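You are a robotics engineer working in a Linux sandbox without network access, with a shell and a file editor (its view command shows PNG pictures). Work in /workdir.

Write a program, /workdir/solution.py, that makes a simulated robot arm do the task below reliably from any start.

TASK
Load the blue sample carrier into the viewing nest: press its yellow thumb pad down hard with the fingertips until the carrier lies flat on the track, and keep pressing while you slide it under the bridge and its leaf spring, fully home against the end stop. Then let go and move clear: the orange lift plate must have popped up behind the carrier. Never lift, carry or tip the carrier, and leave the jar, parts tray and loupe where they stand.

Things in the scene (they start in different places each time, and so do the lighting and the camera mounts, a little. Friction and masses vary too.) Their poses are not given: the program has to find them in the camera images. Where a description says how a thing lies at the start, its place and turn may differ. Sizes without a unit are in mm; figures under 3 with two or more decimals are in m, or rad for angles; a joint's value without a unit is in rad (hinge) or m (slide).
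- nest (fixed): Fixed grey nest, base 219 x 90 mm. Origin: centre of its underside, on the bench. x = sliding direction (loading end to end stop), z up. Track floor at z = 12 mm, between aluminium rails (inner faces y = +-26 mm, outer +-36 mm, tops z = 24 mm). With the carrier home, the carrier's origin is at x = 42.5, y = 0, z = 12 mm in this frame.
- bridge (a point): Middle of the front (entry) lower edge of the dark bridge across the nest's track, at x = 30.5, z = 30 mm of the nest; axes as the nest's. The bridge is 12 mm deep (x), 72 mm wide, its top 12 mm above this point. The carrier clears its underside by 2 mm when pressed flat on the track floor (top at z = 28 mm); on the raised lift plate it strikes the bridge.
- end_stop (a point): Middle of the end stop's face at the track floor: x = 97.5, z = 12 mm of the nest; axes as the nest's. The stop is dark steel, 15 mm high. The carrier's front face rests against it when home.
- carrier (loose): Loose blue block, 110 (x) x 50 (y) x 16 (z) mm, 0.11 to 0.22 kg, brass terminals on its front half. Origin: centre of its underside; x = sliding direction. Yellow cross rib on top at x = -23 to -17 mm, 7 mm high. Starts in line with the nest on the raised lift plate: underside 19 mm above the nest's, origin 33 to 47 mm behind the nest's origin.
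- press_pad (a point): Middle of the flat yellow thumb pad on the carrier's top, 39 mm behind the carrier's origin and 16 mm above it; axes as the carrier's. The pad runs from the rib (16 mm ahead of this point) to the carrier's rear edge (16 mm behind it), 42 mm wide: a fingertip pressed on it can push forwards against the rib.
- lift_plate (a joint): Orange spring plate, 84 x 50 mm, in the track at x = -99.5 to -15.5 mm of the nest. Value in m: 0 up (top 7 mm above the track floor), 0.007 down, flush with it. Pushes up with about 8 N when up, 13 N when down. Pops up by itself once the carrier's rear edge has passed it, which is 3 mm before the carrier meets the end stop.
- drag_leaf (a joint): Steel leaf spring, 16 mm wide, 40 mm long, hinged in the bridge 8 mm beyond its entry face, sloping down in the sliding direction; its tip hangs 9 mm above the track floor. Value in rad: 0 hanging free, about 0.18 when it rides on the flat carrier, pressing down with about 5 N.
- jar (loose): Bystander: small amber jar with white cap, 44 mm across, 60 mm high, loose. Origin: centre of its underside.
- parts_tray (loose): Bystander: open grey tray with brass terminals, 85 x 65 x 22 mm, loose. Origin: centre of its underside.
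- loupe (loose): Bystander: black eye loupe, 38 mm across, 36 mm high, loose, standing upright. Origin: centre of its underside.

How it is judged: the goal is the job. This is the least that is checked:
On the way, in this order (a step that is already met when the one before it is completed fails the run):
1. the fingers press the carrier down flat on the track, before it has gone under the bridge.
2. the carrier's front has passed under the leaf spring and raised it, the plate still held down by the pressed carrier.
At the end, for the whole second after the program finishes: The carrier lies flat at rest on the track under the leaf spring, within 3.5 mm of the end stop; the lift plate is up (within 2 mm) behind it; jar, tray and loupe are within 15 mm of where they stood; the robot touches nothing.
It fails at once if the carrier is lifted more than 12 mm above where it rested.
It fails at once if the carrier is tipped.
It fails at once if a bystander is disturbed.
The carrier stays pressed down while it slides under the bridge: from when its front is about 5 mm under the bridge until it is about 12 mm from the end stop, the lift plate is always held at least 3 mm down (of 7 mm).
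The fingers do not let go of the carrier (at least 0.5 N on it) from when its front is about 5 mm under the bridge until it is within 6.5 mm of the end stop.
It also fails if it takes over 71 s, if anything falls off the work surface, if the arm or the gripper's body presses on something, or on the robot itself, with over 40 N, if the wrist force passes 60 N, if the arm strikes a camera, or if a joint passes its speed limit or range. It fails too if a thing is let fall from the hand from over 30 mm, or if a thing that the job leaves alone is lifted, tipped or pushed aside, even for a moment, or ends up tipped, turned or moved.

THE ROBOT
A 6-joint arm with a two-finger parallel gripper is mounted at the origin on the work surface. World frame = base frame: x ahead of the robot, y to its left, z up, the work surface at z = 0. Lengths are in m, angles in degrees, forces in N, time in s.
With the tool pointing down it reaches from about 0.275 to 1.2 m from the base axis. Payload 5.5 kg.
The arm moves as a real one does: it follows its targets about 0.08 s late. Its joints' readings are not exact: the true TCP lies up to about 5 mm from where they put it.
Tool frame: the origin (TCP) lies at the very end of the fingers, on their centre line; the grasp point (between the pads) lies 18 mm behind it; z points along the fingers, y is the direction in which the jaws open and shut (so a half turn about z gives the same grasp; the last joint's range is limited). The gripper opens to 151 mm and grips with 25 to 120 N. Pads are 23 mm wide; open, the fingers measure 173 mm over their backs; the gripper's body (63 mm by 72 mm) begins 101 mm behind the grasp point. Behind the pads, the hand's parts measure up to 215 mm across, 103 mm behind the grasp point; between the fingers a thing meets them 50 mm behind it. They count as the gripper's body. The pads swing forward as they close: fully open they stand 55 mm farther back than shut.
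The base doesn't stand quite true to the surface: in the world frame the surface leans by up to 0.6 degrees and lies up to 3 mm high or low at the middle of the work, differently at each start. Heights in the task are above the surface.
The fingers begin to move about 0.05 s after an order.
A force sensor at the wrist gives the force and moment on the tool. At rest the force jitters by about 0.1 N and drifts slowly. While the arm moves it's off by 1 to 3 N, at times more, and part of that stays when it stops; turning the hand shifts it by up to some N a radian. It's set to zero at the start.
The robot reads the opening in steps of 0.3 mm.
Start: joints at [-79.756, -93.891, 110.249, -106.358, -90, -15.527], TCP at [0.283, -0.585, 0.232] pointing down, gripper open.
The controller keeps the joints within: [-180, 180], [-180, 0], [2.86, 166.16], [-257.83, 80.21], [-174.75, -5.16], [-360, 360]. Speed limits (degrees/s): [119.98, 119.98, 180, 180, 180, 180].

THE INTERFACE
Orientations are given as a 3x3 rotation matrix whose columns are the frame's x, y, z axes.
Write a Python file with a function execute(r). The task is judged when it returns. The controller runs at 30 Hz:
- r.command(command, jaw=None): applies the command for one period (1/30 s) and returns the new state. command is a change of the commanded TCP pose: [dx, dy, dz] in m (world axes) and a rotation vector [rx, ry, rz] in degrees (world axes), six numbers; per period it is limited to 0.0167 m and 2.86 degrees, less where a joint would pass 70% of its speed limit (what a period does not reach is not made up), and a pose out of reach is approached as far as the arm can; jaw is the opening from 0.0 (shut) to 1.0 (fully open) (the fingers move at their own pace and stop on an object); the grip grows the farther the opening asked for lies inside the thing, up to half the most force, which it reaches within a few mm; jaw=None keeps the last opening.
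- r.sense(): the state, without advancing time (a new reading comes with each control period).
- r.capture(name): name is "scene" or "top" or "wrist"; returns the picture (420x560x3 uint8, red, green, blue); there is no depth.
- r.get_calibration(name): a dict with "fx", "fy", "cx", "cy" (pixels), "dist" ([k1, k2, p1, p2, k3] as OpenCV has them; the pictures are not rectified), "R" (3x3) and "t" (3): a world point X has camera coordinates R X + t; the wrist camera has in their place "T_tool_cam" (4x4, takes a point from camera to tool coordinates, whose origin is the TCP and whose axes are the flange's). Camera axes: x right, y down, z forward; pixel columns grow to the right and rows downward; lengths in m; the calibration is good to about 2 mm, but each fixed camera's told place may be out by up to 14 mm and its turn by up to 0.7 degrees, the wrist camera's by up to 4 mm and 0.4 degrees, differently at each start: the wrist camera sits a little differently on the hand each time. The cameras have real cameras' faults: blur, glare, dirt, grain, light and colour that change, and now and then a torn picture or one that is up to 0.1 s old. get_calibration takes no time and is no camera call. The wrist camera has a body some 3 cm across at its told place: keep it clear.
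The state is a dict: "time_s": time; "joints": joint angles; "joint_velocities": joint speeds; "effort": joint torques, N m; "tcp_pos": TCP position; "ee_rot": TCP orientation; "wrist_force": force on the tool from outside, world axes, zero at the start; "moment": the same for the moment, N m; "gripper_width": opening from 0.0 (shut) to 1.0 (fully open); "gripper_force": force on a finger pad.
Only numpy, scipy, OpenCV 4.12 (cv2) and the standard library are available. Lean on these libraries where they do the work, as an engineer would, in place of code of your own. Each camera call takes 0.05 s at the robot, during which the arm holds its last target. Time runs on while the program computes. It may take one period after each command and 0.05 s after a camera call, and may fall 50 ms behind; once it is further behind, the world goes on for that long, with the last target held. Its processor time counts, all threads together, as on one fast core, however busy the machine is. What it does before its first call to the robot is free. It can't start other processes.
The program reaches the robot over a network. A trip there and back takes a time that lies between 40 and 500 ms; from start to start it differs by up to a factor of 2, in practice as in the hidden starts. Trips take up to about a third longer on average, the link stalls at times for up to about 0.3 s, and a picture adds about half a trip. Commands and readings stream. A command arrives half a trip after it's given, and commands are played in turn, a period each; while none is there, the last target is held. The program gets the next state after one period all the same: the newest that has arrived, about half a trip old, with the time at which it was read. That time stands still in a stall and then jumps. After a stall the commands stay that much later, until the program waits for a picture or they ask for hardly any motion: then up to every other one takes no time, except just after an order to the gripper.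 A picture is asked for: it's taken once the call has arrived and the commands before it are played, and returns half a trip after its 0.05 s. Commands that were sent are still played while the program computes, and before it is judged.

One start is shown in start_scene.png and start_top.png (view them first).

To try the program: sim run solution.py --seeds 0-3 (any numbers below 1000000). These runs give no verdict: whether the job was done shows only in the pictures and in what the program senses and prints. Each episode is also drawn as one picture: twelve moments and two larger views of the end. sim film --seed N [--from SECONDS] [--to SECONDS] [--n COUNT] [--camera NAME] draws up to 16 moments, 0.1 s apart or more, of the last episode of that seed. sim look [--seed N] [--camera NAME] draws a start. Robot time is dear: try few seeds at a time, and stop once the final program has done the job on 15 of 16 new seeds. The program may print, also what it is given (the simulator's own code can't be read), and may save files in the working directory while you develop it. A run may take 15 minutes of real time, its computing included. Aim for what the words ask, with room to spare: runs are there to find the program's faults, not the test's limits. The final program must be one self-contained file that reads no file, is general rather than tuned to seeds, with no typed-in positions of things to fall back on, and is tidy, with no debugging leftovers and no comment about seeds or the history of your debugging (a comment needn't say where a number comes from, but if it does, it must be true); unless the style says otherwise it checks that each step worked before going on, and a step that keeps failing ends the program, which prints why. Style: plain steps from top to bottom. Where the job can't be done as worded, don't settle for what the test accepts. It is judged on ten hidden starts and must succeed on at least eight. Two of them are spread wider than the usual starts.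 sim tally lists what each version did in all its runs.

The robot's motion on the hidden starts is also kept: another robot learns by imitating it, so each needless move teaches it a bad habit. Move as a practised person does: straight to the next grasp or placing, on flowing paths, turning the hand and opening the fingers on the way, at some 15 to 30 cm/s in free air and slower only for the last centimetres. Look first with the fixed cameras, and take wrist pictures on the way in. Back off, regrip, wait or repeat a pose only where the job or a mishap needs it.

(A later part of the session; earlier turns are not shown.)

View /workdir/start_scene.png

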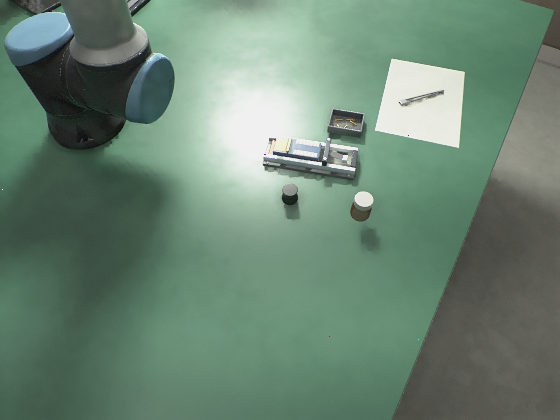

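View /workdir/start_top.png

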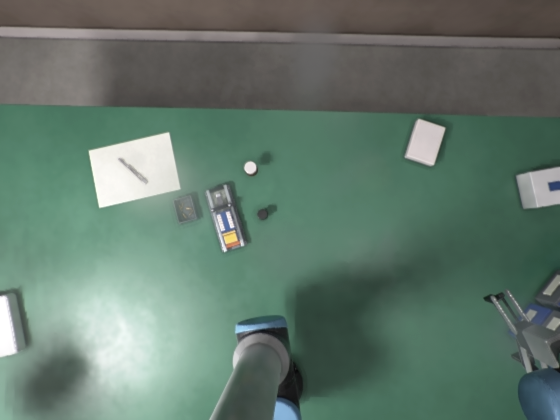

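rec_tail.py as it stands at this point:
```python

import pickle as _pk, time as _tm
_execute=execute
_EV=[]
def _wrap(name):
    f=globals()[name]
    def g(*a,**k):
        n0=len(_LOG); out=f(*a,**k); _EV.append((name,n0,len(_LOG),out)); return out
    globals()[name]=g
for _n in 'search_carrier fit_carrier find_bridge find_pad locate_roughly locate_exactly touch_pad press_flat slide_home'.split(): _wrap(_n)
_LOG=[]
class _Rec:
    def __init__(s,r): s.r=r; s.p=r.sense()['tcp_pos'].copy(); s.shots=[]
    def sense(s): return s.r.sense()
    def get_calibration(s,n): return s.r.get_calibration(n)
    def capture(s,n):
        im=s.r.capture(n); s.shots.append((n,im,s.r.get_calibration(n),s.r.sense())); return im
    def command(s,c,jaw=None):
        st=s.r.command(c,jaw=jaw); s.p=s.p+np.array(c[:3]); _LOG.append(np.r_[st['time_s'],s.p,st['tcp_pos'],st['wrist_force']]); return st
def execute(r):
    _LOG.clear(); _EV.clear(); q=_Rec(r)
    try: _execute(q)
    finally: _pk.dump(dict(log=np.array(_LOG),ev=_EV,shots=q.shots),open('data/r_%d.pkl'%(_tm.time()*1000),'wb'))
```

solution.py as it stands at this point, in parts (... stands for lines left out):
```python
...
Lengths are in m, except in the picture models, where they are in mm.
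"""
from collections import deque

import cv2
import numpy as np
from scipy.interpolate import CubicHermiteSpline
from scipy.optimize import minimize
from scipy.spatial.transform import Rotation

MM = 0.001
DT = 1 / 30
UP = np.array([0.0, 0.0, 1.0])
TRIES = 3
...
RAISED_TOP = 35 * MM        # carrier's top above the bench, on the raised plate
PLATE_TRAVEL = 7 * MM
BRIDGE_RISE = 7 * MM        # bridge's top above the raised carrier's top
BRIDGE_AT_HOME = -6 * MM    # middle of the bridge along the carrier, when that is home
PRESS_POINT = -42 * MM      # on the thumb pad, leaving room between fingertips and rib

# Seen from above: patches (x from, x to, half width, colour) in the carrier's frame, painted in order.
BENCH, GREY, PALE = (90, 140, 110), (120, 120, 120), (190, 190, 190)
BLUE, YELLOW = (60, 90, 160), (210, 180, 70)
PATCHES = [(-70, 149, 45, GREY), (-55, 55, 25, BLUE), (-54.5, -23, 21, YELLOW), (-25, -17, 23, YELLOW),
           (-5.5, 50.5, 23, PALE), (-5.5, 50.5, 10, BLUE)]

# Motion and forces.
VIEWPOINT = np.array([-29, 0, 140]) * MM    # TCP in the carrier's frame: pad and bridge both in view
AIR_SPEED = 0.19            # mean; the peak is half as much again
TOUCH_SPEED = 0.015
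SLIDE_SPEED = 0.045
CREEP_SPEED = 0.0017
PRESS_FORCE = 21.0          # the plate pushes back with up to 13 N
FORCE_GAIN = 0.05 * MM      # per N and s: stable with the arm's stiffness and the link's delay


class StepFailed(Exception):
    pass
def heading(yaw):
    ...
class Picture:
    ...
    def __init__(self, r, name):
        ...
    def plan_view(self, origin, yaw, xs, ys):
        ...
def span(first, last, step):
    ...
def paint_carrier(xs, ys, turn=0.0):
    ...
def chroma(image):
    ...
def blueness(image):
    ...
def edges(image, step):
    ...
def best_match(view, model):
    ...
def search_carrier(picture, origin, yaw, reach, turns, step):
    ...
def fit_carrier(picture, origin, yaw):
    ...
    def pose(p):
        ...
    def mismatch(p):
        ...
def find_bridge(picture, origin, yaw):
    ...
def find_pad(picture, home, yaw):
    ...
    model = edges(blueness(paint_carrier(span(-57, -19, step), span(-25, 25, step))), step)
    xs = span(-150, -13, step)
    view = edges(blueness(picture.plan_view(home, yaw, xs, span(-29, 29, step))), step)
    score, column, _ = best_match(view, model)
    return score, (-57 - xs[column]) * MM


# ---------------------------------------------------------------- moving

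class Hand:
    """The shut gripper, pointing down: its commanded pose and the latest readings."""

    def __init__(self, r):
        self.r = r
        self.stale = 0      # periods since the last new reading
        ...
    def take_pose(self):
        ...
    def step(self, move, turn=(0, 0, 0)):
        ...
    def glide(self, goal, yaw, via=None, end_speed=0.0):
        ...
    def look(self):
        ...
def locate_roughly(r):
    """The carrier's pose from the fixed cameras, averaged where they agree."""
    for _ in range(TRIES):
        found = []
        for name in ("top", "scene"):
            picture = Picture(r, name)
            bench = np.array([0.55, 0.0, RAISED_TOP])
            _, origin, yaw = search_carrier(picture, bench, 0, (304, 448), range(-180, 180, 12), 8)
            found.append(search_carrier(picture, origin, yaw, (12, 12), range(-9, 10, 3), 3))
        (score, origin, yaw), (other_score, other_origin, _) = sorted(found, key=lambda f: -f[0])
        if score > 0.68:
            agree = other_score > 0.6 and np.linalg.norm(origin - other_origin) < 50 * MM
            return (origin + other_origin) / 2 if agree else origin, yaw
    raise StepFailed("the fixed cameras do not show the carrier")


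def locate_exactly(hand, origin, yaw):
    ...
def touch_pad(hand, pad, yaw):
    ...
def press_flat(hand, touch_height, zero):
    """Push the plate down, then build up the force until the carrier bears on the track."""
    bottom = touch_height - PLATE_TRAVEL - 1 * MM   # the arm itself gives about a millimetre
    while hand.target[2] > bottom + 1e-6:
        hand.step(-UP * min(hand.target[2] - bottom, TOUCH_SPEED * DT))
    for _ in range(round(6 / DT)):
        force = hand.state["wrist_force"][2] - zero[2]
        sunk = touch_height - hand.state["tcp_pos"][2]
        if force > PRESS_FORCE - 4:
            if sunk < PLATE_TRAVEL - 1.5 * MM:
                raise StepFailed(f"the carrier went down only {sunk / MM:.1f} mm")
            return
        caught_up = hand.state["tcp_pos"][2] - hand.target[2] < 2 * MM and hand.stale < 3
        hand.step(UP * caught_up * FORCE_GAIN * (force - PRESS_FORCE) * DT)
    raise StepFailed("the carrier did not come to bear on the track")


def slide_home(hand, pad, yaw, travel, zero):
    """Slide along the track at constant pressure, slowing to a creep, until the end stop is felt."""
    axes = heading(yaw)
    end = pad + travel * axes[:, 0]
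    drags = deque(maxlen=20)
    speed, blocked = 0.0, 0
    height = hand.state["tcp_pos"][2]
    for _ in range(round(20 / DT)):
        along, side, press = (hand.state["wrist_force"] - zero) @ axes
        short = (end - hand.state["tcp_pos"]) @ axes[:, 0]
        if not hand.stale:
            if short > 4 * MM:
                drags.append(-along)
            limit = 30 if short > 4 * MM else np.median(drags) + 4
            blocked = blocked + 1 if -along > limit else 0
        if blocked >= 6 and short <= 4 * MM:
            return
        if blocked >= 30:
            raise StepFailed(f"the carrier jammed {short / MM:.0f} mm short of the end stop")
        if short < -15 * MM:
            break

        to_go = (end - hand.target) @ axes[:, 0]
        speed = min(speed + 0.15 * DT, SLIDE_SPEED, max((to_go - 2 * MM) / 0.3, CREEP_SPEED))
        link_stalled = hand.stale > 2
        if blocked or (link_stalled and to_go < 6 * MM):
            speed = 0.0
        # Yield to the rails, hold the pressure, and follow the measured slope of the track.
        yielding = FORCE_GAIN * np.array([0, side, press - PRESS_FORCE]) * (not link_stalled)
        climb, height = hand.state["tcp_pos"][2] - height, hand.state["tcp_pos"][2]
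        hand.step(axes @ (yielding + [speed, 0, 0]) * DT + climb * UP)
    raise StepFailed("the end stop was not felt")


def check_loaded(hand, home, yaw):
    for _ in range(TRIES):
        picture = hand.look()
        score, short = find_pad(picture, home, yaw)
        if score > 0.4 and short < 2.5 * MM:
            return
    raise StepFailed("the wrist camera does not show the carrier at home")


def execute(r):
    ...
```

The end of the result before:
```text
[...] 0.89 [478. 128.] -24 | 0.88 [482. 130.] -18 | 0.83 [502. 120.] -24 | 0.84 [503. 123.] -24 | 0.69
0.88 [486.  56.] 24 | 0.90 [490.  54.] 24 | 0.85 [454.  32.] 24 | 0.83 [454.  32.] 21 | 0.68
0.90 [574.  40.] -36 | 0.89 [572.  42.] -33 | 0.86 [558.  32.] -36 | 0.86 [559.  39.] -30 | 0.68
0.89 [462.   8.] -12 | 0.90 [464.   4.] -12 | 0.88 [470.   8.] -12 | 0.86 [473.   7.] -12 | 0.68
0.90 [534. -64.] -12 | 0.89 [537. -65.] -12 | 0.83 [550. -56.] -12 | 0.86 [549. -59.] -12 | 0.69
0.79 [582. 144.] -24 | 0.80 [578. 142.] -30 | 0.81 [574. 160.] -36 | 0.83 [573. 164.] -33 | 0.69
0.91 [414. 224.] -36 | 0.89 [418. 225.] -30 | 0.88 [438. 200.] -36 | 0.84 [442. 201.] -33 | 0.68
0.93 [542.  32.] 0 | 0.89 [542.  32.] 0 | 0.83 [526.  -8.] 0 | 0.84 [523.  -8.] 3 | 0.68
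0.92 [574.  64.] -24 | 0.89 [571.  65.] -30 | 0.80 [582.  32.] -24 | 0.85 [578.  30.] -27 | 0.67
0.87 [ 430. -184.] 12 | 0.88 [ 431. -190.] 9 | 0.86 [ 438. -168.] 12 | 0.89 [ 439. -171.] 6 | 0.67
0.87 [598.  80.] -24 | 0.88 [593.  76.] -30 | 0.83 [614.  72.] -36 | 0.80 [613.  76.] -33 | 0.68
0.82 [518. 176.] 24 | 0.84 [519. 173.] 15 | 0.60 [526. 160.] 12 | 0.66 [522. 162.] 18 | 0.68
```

```bash
cd /workdir; cat > an.py <<'E'
import pickle,glob,sys,numpy as np,solution as S
np.set_printoptions(precision=1,suppress=True,linewidth=200)
files=sorted(glob.glob('data/r_*'))
def load(f):
    d=pickle.load(open(f,'rb')); d['e']={e[0]:e for e in d['ev']}; return d
def summary(f):
    d=load(f);e=d['e'];L=d['log']
    o,y,tr=e['locate_exactly'][3];H=S.heading(y);o0,y0=e['locate_roughly'][3]
    zc,z0=e['touch_pad'][3];F=(L[:,7:10]-z0)@H;P=(L[:,4:7]-o)@H*1e3
    a,b=e['slide_home'][1:3]
    lag=np.argmin([np.abs(L[20:60,2]-L[20+k:60+k,5]).mean() for k in range(25)])/30
    print(f[-8:-4],'o',o*1e3,'yaw %.0f'%y,'coarse',(o0-o)@H*1e3,'%.1f'%(y0-y),'fit %.2f br %.2f'%(e['fit_carrier'][3][0],e['find_bridge'][3][0]),'shots',len(d['shots']),'lag %.2f'%lag)
    print('     travel %.1f err %.2f'%(tr*1e3,P[b-1,0]+42-tr*1e3),'touch-vis %.1f'%((zc-o[2])*1e3),'sunk %.1f'%((zc-L[a,6])*1e3),'Fz %.1f..%.1f'%(F[a:b,2].min(),F[a:b-25,2].max()),'drag %.1f'%np.median(F[a:b,0]),'|Fy| %.1f'%abs(F[a:b,1]).max(),'peak %.1f'%np.linalg.norm(F,axis=1).max(),'pad %.2f %.1f'%(e['find_pad'][3][0],e['find_pad'][3][1]*1e3),'T',np.array([(e[k][2]-e[k][1])/30 for k in('touch_pad','press_flat','slide_home')]),'maxgap %.2f'%np.diff(L[e['touch_pad'][1]+2:b,0]).max())
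def trace(f,k=2):
    d=load(f);e=d['e'];L=d['log'];o,y,tr=e['locate_exactly'][3];H=S.heading(y);zc,z0=e['touch_pad'][3]
    np.set_printoptions(precision=2)
    for i in range(e['touch_pad'][1]+20,e['slide_home'][2]+22,k):
        l=L[i];print(i,'%.2f'%l[0],(l[1:4]-o)@H*1e3,(l[4:7]-o)@H*1e3,(l[7:10]-z0)@H)
if __name__=='__main__':
    if sys.argv[1]=='t': trace(files[int(sys.argv[2])],3)
    else:
        for f in files[-int(sys.argv[1]):]: summary(f)
E
cat solution.py rec_tail.py > dev.py; sim run dev.py --seeds 0-2; python3 an.py 3; python3 an.py t -3
```

```text
seed 0: ran (15.69 s, 0.62 s of it while the program computed)
  peaks (forces smoothed over 0.04 s; joint_speed as a share of its limit): {'wrist_N': 41.54, 'joint_speed': 0.26}
  printed:
    Carrier loaded.
seed 1: ran (15.93 s, 0.7 s of it while the program computed)
  peaks (forces smoothed over 0.04 s; joint_speed as a share of its limit): {'wrist_N': 35.87, 'joint_speed': 0.28}
  printed:
    Carrier loaded.
seed 2: ran (16.45 s, 0.77 s of it while the program computed)
  peaks (forces smoothed over 0.04 s; joint_speed as a share of its limit): {'wrist_N': 40.17, 'joint_speed': 0.27}
  printed:
    Carrier loaded.
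seed 0 drawn, picture: /workdir/pics/film_8_0.png
seed 1 drawn, picture: /workdir/pics/film_8_1.png
seed 2 drawn, picture: /workdir/pics/film_8_2.png
3 run
9842 o [509.9  56.7  36.2] yaw -28 coarse [ 4.9 12.5 -1.2] 1.0 fit 0.86 br 0.71 shots 4 lag 0.33
     travel 80.5 err 0.51 touch-vis -3.7 sunk 7.4 Fz 17.3..28.5 drag -6.0 |Fy| 1.7 peak 40.5 pad 0.75 -1.0 T [1.8 1.4 4.3] maxgap 0.12
0836 o [448.5  -0.2  37.2] yaw -33 coarse [-2.4  7.4 -2.2] 0.1 fit 0.69 br 0.49 shots 4 lag 0.33
     travel 77.5 err 0.46 touch-vis -1.6 sunk 7.4 Fz 17.1..27.6 drag -5.4 |Fy| 1.1 peak 41.7 pad 0.65 -1.0 T [1.7 1.5 4.1] maxgap 0.07
1332 o [470.8  91.1  39.7] yaw 31 coarse [ 7.9  5.4 -4.7] -1.1 fit 0.90 br 0.61 shots 4 lag 0.23
     travel 83.5 err 1.46 touch-vis -6.5 sunk 7.1 Fz 15.8..25.3 drag -7.0 |Fy| 2.6 peak 36.0 pad 0.75 -2.5 T [1.9 0.5 5. ] maxgap 0.05
141 6.57 [-41.64   0.24  22.26] [-34.96   4.63  83.79] [ 0.48  0.43 -0.4 ]
144 6.66 [-41.96   0.02  10.35] [-37.94   2.69  63.75] [-0.24 -0.93 -0.96]
147 6.76 [-42.  -0.   5.] [-40.26   1.18  43.05] [ 0.63  0.46 -0.76]
150 6.87 [-42.   -0.    3.5] [-41.68   0.28  24.12] [ 0.19  0.29 -0.41]
153 6.95 [-42.  -0.   2.] [-42.17  -0.02  13.33] [ 0.01  0.13 -1.15]
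156 7.07 [-42.   -0.    0.5] [-42.35  -0.12   5.68] [-0.06 -0.05 -1.03]
159 7.15 [-42.  -0.  -1.] [-42.18  -0.07   3.93] [0.1  0.23 0.02]
162 7.27 [-42.   -0.   -2.5] [-42.02  -0.02   2.25] [-0.14 -0.1   0.2 ]
165 7.35 [-42.  -0.  -4.] [-42.    -0.01   1.03] [-0.39  0.12 -0.16]
168 7.44 [-42.   -0.   -5.5] [-41.99  -0.    -0.34] [-0.    0.01 -0.  ]
171 7.57 [-42.  -0.  -7.] [-42.    -0.    -2.21] [-0.16  0.08  0.01]
174 7.63 [-42.   -0.   -8.5] [-41.99  -0.    -3.21] [ 0.01 -0.01 -0.26]
177 7.75 [-42.  -0. -10.] [-41.77   0.08  -4.74] [-1.82 -0.35  6.04]
180 7.87 [-42.   -0.  -11.5] [-41.66   0.12  -6.38] [-2.35 -0.44  7.44]
183 7.96 [-42.    -0.   -11.67] [-41.61   0.13  -7.7 ] [-2.21 -0.51  8.5 ]
186 8.05 [-42.    -0.   -11.67] [-41.56   0.15  -9.03] [-2.38 -0.33  9.44]
189 8.17 [-42.    -0.   -11.69] [-41.52   0.17 -10.67] [-2.42 -0.54 10.2 ]
192 8.26 [-42.    -0.   -11.73] [-41.32   0.23 -10.98] [-3.56 -0.71 14.52]
195 8.37 [-42.    -0.   -11.76] [-41.26   0.24 -10.97] [-3.7  -0.72 14.31]
198 8.47 [-42.    -0.   -11.79] [-41.26   0.24 -10.98] [-3.92 -0.79 15.03]
201 8.56 [-42.    -0.   -11.82] [-41.26   0.25 -10.99] [-4.53 -1.11 16.12]
204 8.67 [-42.    -0.   -11.85] [-41.2    0.26 -10.99] [-3.81 -0.95 15.63]
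207 8.76 [-42.    -0.   -11.88] [-41.17   0.27 -11.  ] [-4.05 -0.9  16.02]
210 8.86 [-42.   -0.  -11.9] [-41.15   0.28 -11.01] [-4.04 -0.98 16.44]
213 8.96 [-42.    -0.   -11.92] [-41.13   0.29 -11.02] [-4.22 -0.94 16.88]
216 9.07 [-42.    -0.   -11.94] [-41.1    0.29 -11.02] [-4.12 -1.14 17.25]
219 9.15 [-41.    -0.01 -11.96] [-41.09   0.3  -11.03] [-4.16 -1.09 17.42]
222 9.26 [-38.5   -0.01 -11.99] [-41.07   0.3  -11.03] [-4.38 -0.91 17.83]
225 9.33 [-34.5   -0.02 -12.01] [-41.05   0.31 -11.04] [-4.51 -1.16 17.95]
228 9.47 [-30.    -0.02 -12.03] [-40.11   0.36 -11.04] [-5.06 -0.27 18.95]
231 9.57 [-25.5   -0.03 -12.03] [-37.76   0.4  -11.03] [-4.95 -0.12 19.33]
234 9.62 [-21.    -0.03 -12.03] [-36.02   0.4  -11.03] [-5.37 -0.23 19.51]
237 9.76 [-16.5   -0.03 -12.07] [-30.13   0.39 -11.06] [-5.12 -0.31 19.33]
240 9.87 [-12.    -0.03 -11.99] [-26.36   0.39 -10.98] [-4.39 -0.02 19.16]
243 9.94 [ -7.5   -0.03 -12.03] [-24.6    0.41 -11.  ] [-5.71 -0.51 20.97]
246 10.05 [ -3.    -0.03 -12.  ] [-20.07   0.4  -11.03] [-4.83  0.03 20.05]
249 10.17 [  1.5   -0.03 -12.07] [-14.82   0.39 -11.04] [-4.62 -0.11 19.65]
252 10.25 [  6.    -0.03 -12.06] [-11.1    0.37 -11.02] [-4.25 -0.55 18.4 ]
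255 10.35 [ 10.5   -0.04 -12.04] [ -6.57   0.37 -10.98] [-4.69 -0.08 19.06]
258 10.47 [ 15.    -0.04 -12.05] [ -1.55   0.42 -11.03] [-11.82  -0.45  28.55]
261 10.56 [ 19.5   -0.04 -12.04] [  2.56   0.46 -11.01] [-10.35  -0.11  26.9 ]
264 10.66 [ 24.    -0.04 -12.  ] [  7.09   0.45 -11.01] [-9.22  0.42 25.23]
267 10.76 [ 27.73  -0.04 -11.97] [ 11.61   0.43 -11.  ] [-8.72  0.25 24.11]
270 10.87 [ 30.34  -0.04 -11.96] [ 16.52   0.42 -11.  ] [-8.2  -0.32 23.78]
273 10.95 [ 32.17  -0.04 -11.94] [ 20.24   0.4  -11.  ] [-7.71 -0.19 23.19]
276 11.06 [ 33.46  -0.04 -11.93] [ 25.01   0.38 -11.  ] [-7.64 -0.15 22.3 ]
279 11.16 [ 34.37  -0.04 -11.92] [ 28.63   0.37 -11.  ] [-7.34  0.2  21.6 ]
282 11.25 [ 35.    -0.04 -11.92] [ 31.04   0.35 -11.  ] [-7.34 -0.07 21.02]
285 11.35 [ 35.45  -0.04 -11.92] [ 32.91   0.35 -11.  ] [-6.83 -0.17 20.7 ]
288 11.47 [ 35.76  -0.04 -11.92] [ 34.39   0.34 -11.  ] [-6.7  -0.16 20.3 ]
291 11.57 [ 35.98  -0.04 -11.92] [ 35.25   0.33 -11.  ] [-6.67 -0.28 19.93]
294 11.65 [ 36.16  -0.04 -11.93] [ 35.77   0.33 -11.  ] [-4.38 -0.06 18.2 ]
297 11.77 [ 36.33  -0.04 -11.94] [ 36.41   0.33 -11.  ] [-6.05  0.06 19.49]
300 11.87 [ 36.5   -0.04 -11.95] [ 36.8    0.32 -11.  ] [-5.76  0.12 19.43]
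303 11.96 [ 36.67  -0.04 -11.96] [ 36.99   0.32 -11.  ] [-5.97 -0.03 19.7 ]
306 12.06 [ 36.84  -0.04 -11.97] [ 37.16   0.32 -11.  ] [-5.9  -0.14 19.57]
309 12.17 [ 37.01  -0.04 -11.98] [ 37.36   0.33 -11.  ] [-6.05  0.2  19.66]
312 12.26 [ 37.18  -0.04 -11.98] [ 37.52   0.33 -11.01] [-5.87 -0.19 19.98]
315 12.35 [ 37.35  -0.04 -11.99] [ 37.66   0.33 -11.01] [-5.76 -0.03 20.01]
318 12.46 [ 37.52  -0.04 -12.  ] [ 37.84   0.33 -11.01] [-5.69 -0.   20.05]
321 12.55 [ 37.69  -0.04 -12.  ] [ 38.     0.33 -11.01] [-5.88 -0.26 20.05]
324 12.66 [ 37.86  -0.04 -12.01] [ 38.19   0.33 -11.01] [-6.   -0.15 20.34]
327 12.76 [ 38.03  -0.04 -12.01] [ 38.37   0.33 -11.01] [-6.03 -0.28 20.51]
330 12.87 [ 38.2   -0.04 -12.02] [ 38.56   0.33 -11.02] [-6.27 -0.04 20.73]
333 12.97 [ 38.37  -0.05 -12.02] [ 38.73   0.34 -11.01] [-6.05 -0.2  20.65]
336 13.07 [ 38.54  -0.05 -12.02] [ 38.88   0.34 -11.02] [-7.6  -0.35 22.32]
339 13.17 [ 38.71  -0.05 -12.02] [ 38.92   0.34 -11.03] [-9.97 -0.66 25.62]
342 13.24 [ 38.82  -0.05 -12.01] [ 38.95   0.35 -11.04] [-12.09  -1.06  27.67]
345 13.37 [ 38.82  -0.06 -11.97] [ 39.     0.36 -11.05] [-15.24  -1.48  31.78]
348 13.46 [ 38.81  -0.06 -10.39] [ 39.04   0.36 -11.06] [-17.78  -1.92  34.94]
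351 13.55 [38.55 -0.01 -2.73] [ 39.06   0.36 -11.05] [-18.51  -1.94  35.32]
354 13.65 [37.28  0.23 10.18] [ 39.05   0.36 -11.04] [-17.84  -1.63  34.17]
357 13.77 [34.12  0.84 27.1 ] [38.71  0.03 -9.77] [ 0.19  0.05 -1.88]
360 13.86 [28.41  1.94 46.77] [38.22 -0.05 -3.64] [ 0.29 -0.3  -0.83]
363 13.96 [20.01  3.55 67.82] [37.24  0.11  7.57] [ 0.1   0.47 -0.95]
366 14.07 [ 9.42  5.58 88.79] [34.25  0.73 25.15] [ 1.15  0.1  -0.6 ]
```

View /workdir/pics/film_8_0.png

```bash
cd /workdir; cat > pl.py <<'E'
from an import *
import cv2
class R:
    def __init__(s,sh): s.sh=sh
    def capture(s,n): return s.sh[1]
    def get_calibration(s,n): return s.sh[2]
    def sense(s): return s.sh[3]
def pic(sh): return S.Picture(R(sh),sh[0])
if __name__=='__main__':
  rows=[]
  for f in files[-int(sys.argv[1]):]:
    d=load(f);o,y,tr=d['e']['locate_exactly'][3];H=S.heading(y)
    nest=o+(tr-.0425)*H[:,0]
    xs,ys=S.span(-125,60,.25),S.span(-40,40,.25)
    rows.append(np.hstack([pic(d['shots'][2]).plan_view(nest,y,xs,ys),pic(d['shots'][-1]).plan_view(nest-[0,0,.016],y,xs,ys)]))
  cv2.imwrite('m1.png',np.vstack(rows)[...,::-1])
E
python3 pl.py 3
```

View /workdir/m1.png

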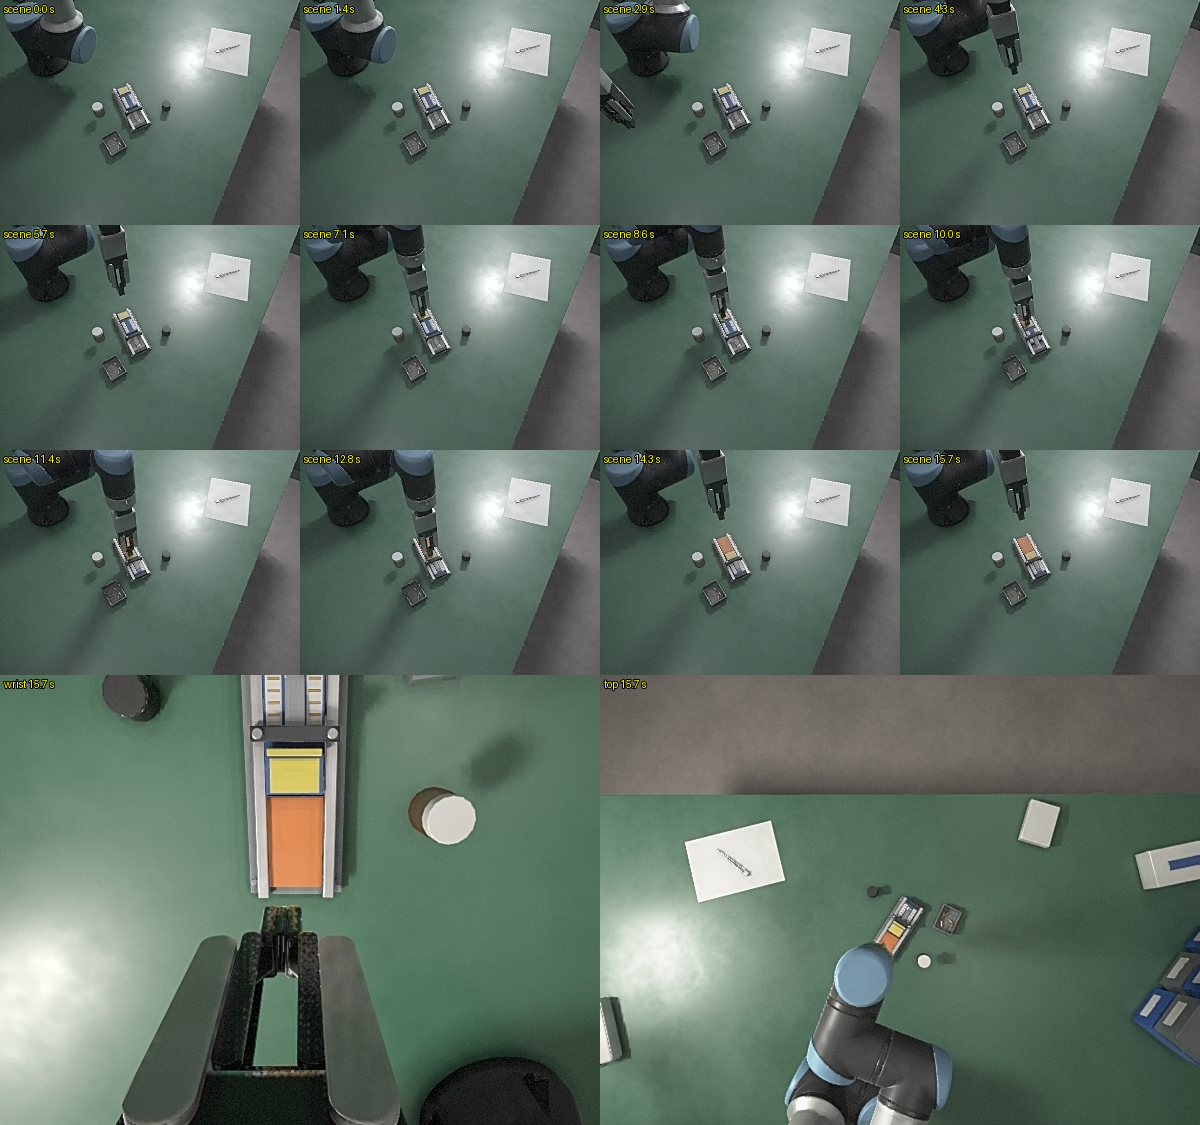

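```text
[ WARN:0@0.930] global loadsave.cpp:1063 imwrite_ Unsupported depth image for selected encoder is fallbacked to CV_8U.
```

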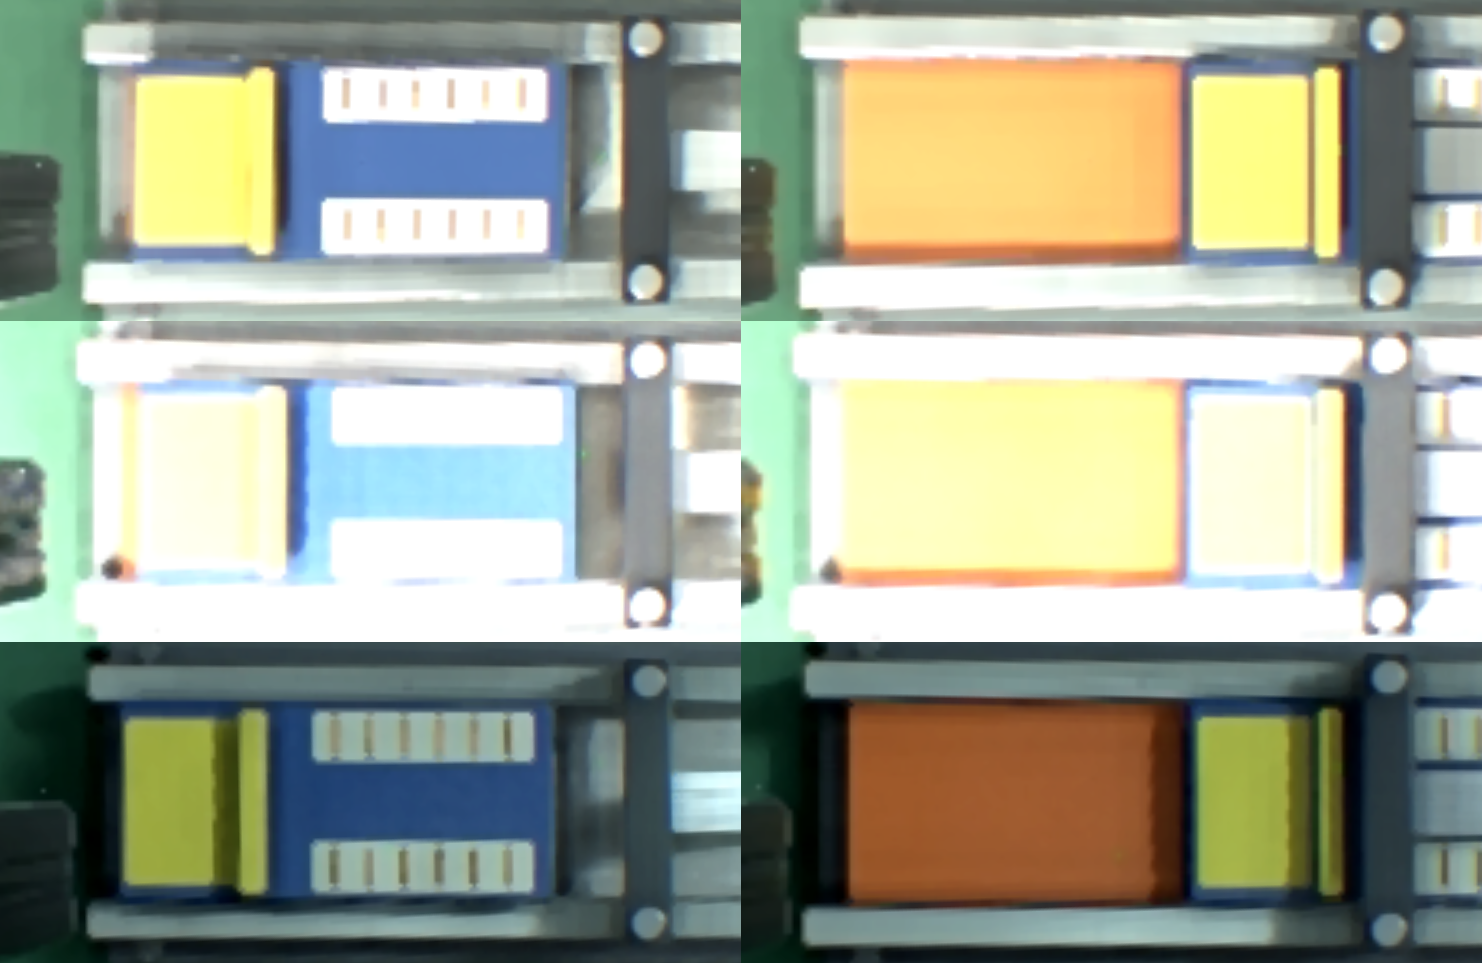

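```bash
cd /workdir; cat > tune.py <<'E'
from pl import *
def cases():
    for f in files:
        d=load(f);e=d['e'];L=d['log'];o,y,tr=e['locate_exactly'][3];u=S.heading(y)[:,0]
        yield pic(d['shots'][2]),o,y,e['touch_pad'][3][0],(L[e['slide_home'][2]-1,4:7]-o)@u+.042,pic(d['shots'][-1])
    d=pickle.load(open('data/p2_551.pkl','rb'));o,y,b=d['pose'];w=lambda i:pic(('wrist',d['shots'][i][0],d['wrist'],d['shots'][i][1]))
    yield w(0),o,y,o[2]-.0088,.0885,w(3)
if __name__=='__main__':
    C=list(cases())
    A=[]
    for p,o,y,z,tr,_ in C:
        ray=o-p.eye; o2=o+ray*(z-o[2])/ray[2]
        A.append(np.vstack([p.plan_view(o2,y,S.span(-65,100,.125),S.span(-40,40,.125))]))
    cv2.imwrite('m1.png',np.mean(A,0)[...,::-1].astype(np.uint8))
    for P in [(-54.5,-25,-5.5,50.5,23),(-54.5,-25,-6,51,23),(-55,-25,-6,51,23),(-54.5,-24,-6,51,23.5),(-55,-24.5,-6,51,23.5)]:
        S.PATCHES[2:]=[(P[0],-23,21,S.YELLOW),(P[1],-17,23,S.YELLOW),(P[2],P[3],P[4],S.PALE),(P[2],P[3],10,S.BLUE)]
        out=[]
        for p,o,y,z,tr,_ in C:
            sc,o2,y2=S.fit_carrier(p,o,y); bs,b=S.find_bridge(p,o2,y2); out.append((sc*100,(z-o2[2])*1e3,(tr-b-.006)*1e3,bs*100))
        print(P,*np.array(out).T)
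E
python3 tune.py
```

View /workdir/m1.png

```text
(-54.5, -25, -5.5, 50.5, 23) [85.9 69.  89.8 90.2] [-3.9 -1.6 -6.5 -8.5] [0.5 0.2 1.5 1.5] [70.8 49.4 60.8 50.3]
(-54.5, -25, -6, 51, 23) [85.9 69.5 89.5 89.7] [-2.8  0.1 -5.9 -7.6] [ 0.3 -0.   1.2  1.2] [71.5 50.4 61.2 50.7]
(-55, -25, -6, 51, 23) [86.3 70.4 88.4 88.9] [-2.7 -1.  -5.8 -7.6] [0.3 0.2 1.2 1.2] [71.6 49.8 61.3 50.8]
(-54.5, -24, -6, 51, 23.5) [86.5 70.4 89.8 90.3] [-2.8  0.1 -5.8 -7.2] [ 0.3 -0.   1.2  1.2] [71.4 50.3 61.2 50.9]
(-55, -24.5, -6, 51, 23.5) [87.  71.2 88.8 89.4] [-2.7 -1.2 -5.5 -7.4] [0.3 0.2 1.2 1.2] [71.5 49.7 61.5 50.8]
```

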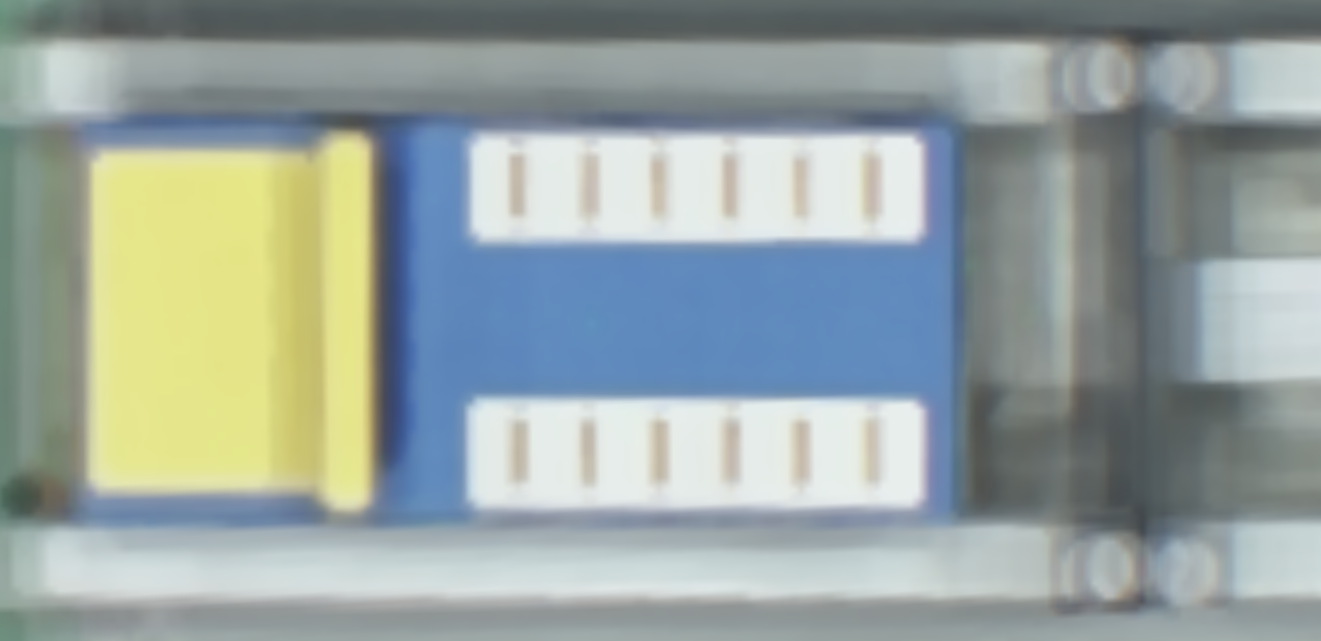

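```bash
cd /workdir; python3 - <<'E'
s=open('solution.py').read()
def rep(a,b):
    global s
    assert s.count(a)==1,a
    s=s.replace(a,b)
rep('''(-54.5, -23, 21, YELLOW), (-25, -17, 23, YELLOW),
           (-5.5, 50.5, 23, PALE), (-5.5, 50.5, 10, BLUE)]''','''(-54, -23, 21, YELLOW), (-24, -18, 23, YELLOW),
           (-6, 51, 23.5, PALE), (-6, 51, 10, BLUE)]''')
rep('''bottom = touch_height - PLATE_TRAVEL - 1 * MM   # the arm itself gives about a millimetre''','''bottom = touch_height - PLATE_TRAVEL - 1.3 * MM     # the arm itself gives a little''')
rep("if force > PRESS_FORCE - 4:","if force > PRESS_FORCE - 5:")
rep("drags = deque(maxlen=20)","drags = deque(maxlen=10)")
rep("CREEP_SPEED = 0.0017","CREEP_SPEED = 0.0015")
rep('''# ---------------------------------------------------------------- moving
''','''def plate_drop(picture, home, yaw):
    """How far the lift plate lies below its raised height, from the parallax of its rear edge.

    The rear ends of the rails, close by, serve as the reference.
    """
    def rear_edge(x, depth, ys, channel_weights):
        xs = span(x - 7, x + 7, 0.1)
        profile = picture.plan_view(home - depth * MM * UP, yaw, xs, ys).mean(axis=0) @ channel_weights
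        return (xs[np.argmax(gaussian_filter1d(profile, 8, order=1))] - x) * MM

    rail = span(28, 34, 1.0)
    shift = (rear_edge(-142, 9, span(-20, 20, 1.0), [1, 0, -1])
             - rear_edge(-152, 4, np.r_[-rail, rail], [1, 0, 0]))
    ahead, _, above = (picture.eye - home) @ heading(yaw) + np.array([142, 0, 9]) * MM
    return shift * above / ahead


# ---------------------------------------------------------------- moving
''')
rep("from scipy.optimize","from scipy.ndimage import gaussian_filter1d\nfrom scipy.optimize")
rep('''    for _ in range(TRIES):
        picture = hand.look()
        score, short = find_pad(picture, home, yaw)
        if score > 0.4 and short < 2.5 * MM:
            return
    raise StepFailed("the wrist camera does not show the carrier at home")
''','''    """See that the carrier lies at home and the plate has popped up behind it."""
    for _ in range(TRIES):
        picture = hand.look()
        score, short = find_pad(picture, home, yaw)
        drop = plate_drop(picture, home, yaw)
        if score < 0.4:
            doubt = "the wrist camera does not show the carrier at home"
        elif short > 2 * MM:
            doubt = f"the carrier seems to lie {short / MM:.0f} mm short of the end stop"
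        elif drop > PLATE_TRAVEL / 2:
            doubt = "the lift plate does not seem to have popped up"
        else:
            return
    raise StepFailed(doubt)
''')
open('solution.py','w').write(s)
E
sed -i "s/find_pad locate/find_pad plate_drop locate/" rec_tail.py
cat > t2.py <<'E'
from tune import *
for p,o,y,z,tr,q in cases():
    sc,o2,y2=S.fit_carrier(p,o,y); bs,b=S.find_bridge(p,o2,y2); home=o2+(b+.006)*S.heading(y2)[:,0]-[0,0,.007]
    print('fit %.2f dz %.1f trerr %.1f br %.2f'%(sc,(z-o2[2])*1e3,(tr-b-.006)*1e3,bs),'pad',np.array(S.find_pad(q,home,y2))*[100,1e3],'drop %.1f'%(S.plate_drop(q,home,y2)*1e3))
E
python3 t2.py; cat solution.py rec_tail.py > dev.py; sim run dev.py --seeds 8,11,12,21,23 | grep -v drawn; python3 an.py 5; python3 t2.py; python3 pl.py 5
```

View /workdir/m1.png

```text
fit 0.83 dz -0.0 trerr 0.3 br 0.73 pad [78.9  0. ] drop -2.9
fit 0.73 dz 1.5 trerr 0.2 br 0.51 pad [70.2  0. ] drop 3.5
fit 0.88 dz -6.2 trerr 1.5 br 0.61 pad [75.5 -1. ] drop -2.8
fit 0.90 dz -6.6 trerr 1.5 br 0.51 pad [80.2 -2. ] drop -1.6
seed 8: ran (15.41 s, 0.5 s of it while the program computed)
  peaks (forces smoothed over 0.04 s; joint_speed as a share of its limit): {'wrist_N': 36.79, 'joint_speed': 0.29}
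  printed:
    Carrier loaded.
seed 11: ran (14.66 s, 0.53 s of it while the program computed)
  peaks (forces smoothed over 0.04 s; joint_speed as a share of its limit): {'wrist_N': 36.73, 'joint_speed': 0.27}
  printed:
    Carrier loaded.
seed 12: ran (17.44 s, 0.54 s of it while the program computed)
  peaks (forces smoothed over 0.04 s; joint_speed as a share of its limit): {'wrist_N': 37.53, 'joint_speed': 0.36}
  printed:
    Carrier loaded.
seed 21: ran (14.22 s, 0.44 s of it while the program computed)
  peaks (forces smoothed over 0.04 s; joint_speed as a share of its limit): {'wrist_N': 33.27, 'joint_speed': 0.25}
  printed:
    Carrier loaded.
seed 23: ran (14.43 s, 0.47 s of it while the program computed)
  peaks (forces smoothed over 0.04 s; joint_speed as a share of its limit): {'wrist_N': 33.96, 'joint_speed': 0.26}
  printed:
    Carrier loaded.
5 run
3674 o [457.1  43.4  29.9] yaw -32 coarse [ 1.5 -4.9  5.1] -0.7 fit 0.85 br 0.59 shots 4 lag 0.23
     travel 87.3 err 0.13 touch-vis -0.8 sunk 7.5 Fz 15.1..30.7 drag -7.8 |Fy| 1.9 peak 37.1 pad 0.74 0.0 T [1.6 0.5 4.5] maxgap 0.05
6187 o [585.5  27.   34.5] yaw -28 coarse [-0.3 13.6  0.5] -2.1 fit 0.87 br 0.59 shots 4 lag 0.23
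     travel 80.8 err -0.11 touch-vis -0.1 sunk 7.4 Fz 17.3..26.4 drag -6.6 |Fy| 1.4 peak 33.5 pad 0.77 0.0 T [1.5 0.5 4. ] maxgap 0.11
7982 o [490.  139.8  32.1] yaw 20 coarse [ 11.8 -10.    2.9] -1.8 fit 0.76 br 0.63 shots 4 lag 0.43
     travel 76.8 err 0.57 touch-vis 0.4 sunk 7.3 Fz 16.5..31.0 drag -7.9 |Fy| 2.4 peak 37.3 pad 0.81 -1.0 T [1.5 0.5 4.7] maxgap 0.25
8412 o [403.1 233.1  38.3] yaw -22 coarse [ 6.8  5.2 -3.3] -1.9 fit 0.88 br 0.53 shots 4 lag 0.33
     travel 83.0 err 1.47 touch-vis -7.3 sunk 7.2 Fz 15.8..30.7 drag -7.5 |Fy| 3.1 peak 38.2 pad 0.79 -1.5 T [2.1 0.5 5.3] maxgap 0.12
8036 o [575.3  61.   34.5] yaw -26 coarse [2.6 4.  0.5] -0.7 fit 0.80 br 0.39 shots 4 lag 0.23
     travel 80.8 err -0.35 touch-vis 0.2 sunk 7.2 Fz 18.6..26.7 drag -5.5 |Fy| 1.2 peak 34.1 pad 0.78 0.5 T [1.5 0.7 3.8] maxgap 0.23
fit 0.83 dz -0.0 trerr 0.3 br 0.73 pad [78.9  0. ] drop -2.9
fit 0.73 dz 1.5 trerr 0.2 br 0.51 pad [70.2  0. ] drop 3.5
fit 0.88 dz -6.2 trerr 1.5 br 0.61 pad [75.5 -1. ] drop -2.8
fit 0.85 dz -0.8 trerr 0.1 br 0.59 pad [73.9  0. ] drop -4.4
fit 0.87 dz -0.5 trerr -0.1 br 0.59 pad [76.6  0. ] drop -2.4
fit 0.76 dz 0.4 trerr 0.6 br 0.63 pad [81.4 -1. ] drop -2.9
fit 0.88 dz -7.3 trerr 1.5 br 0.53 pad [78.8 -1.5] drop -1.7
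fit 0.80 dz 0.1 trerr -0.3 br 0.39 pad [77.7  0.5] drop -3.2
fit 0.90 dz -6.6 trerr 1.5 br 0.51 pad [80.2 -2. ] drop -1.6
[ WARN:0@1.805] global loadsave.cpp:1063 imwrite_ Unsupported depth image for selected encoder is fallbacked to CV_8U.
```

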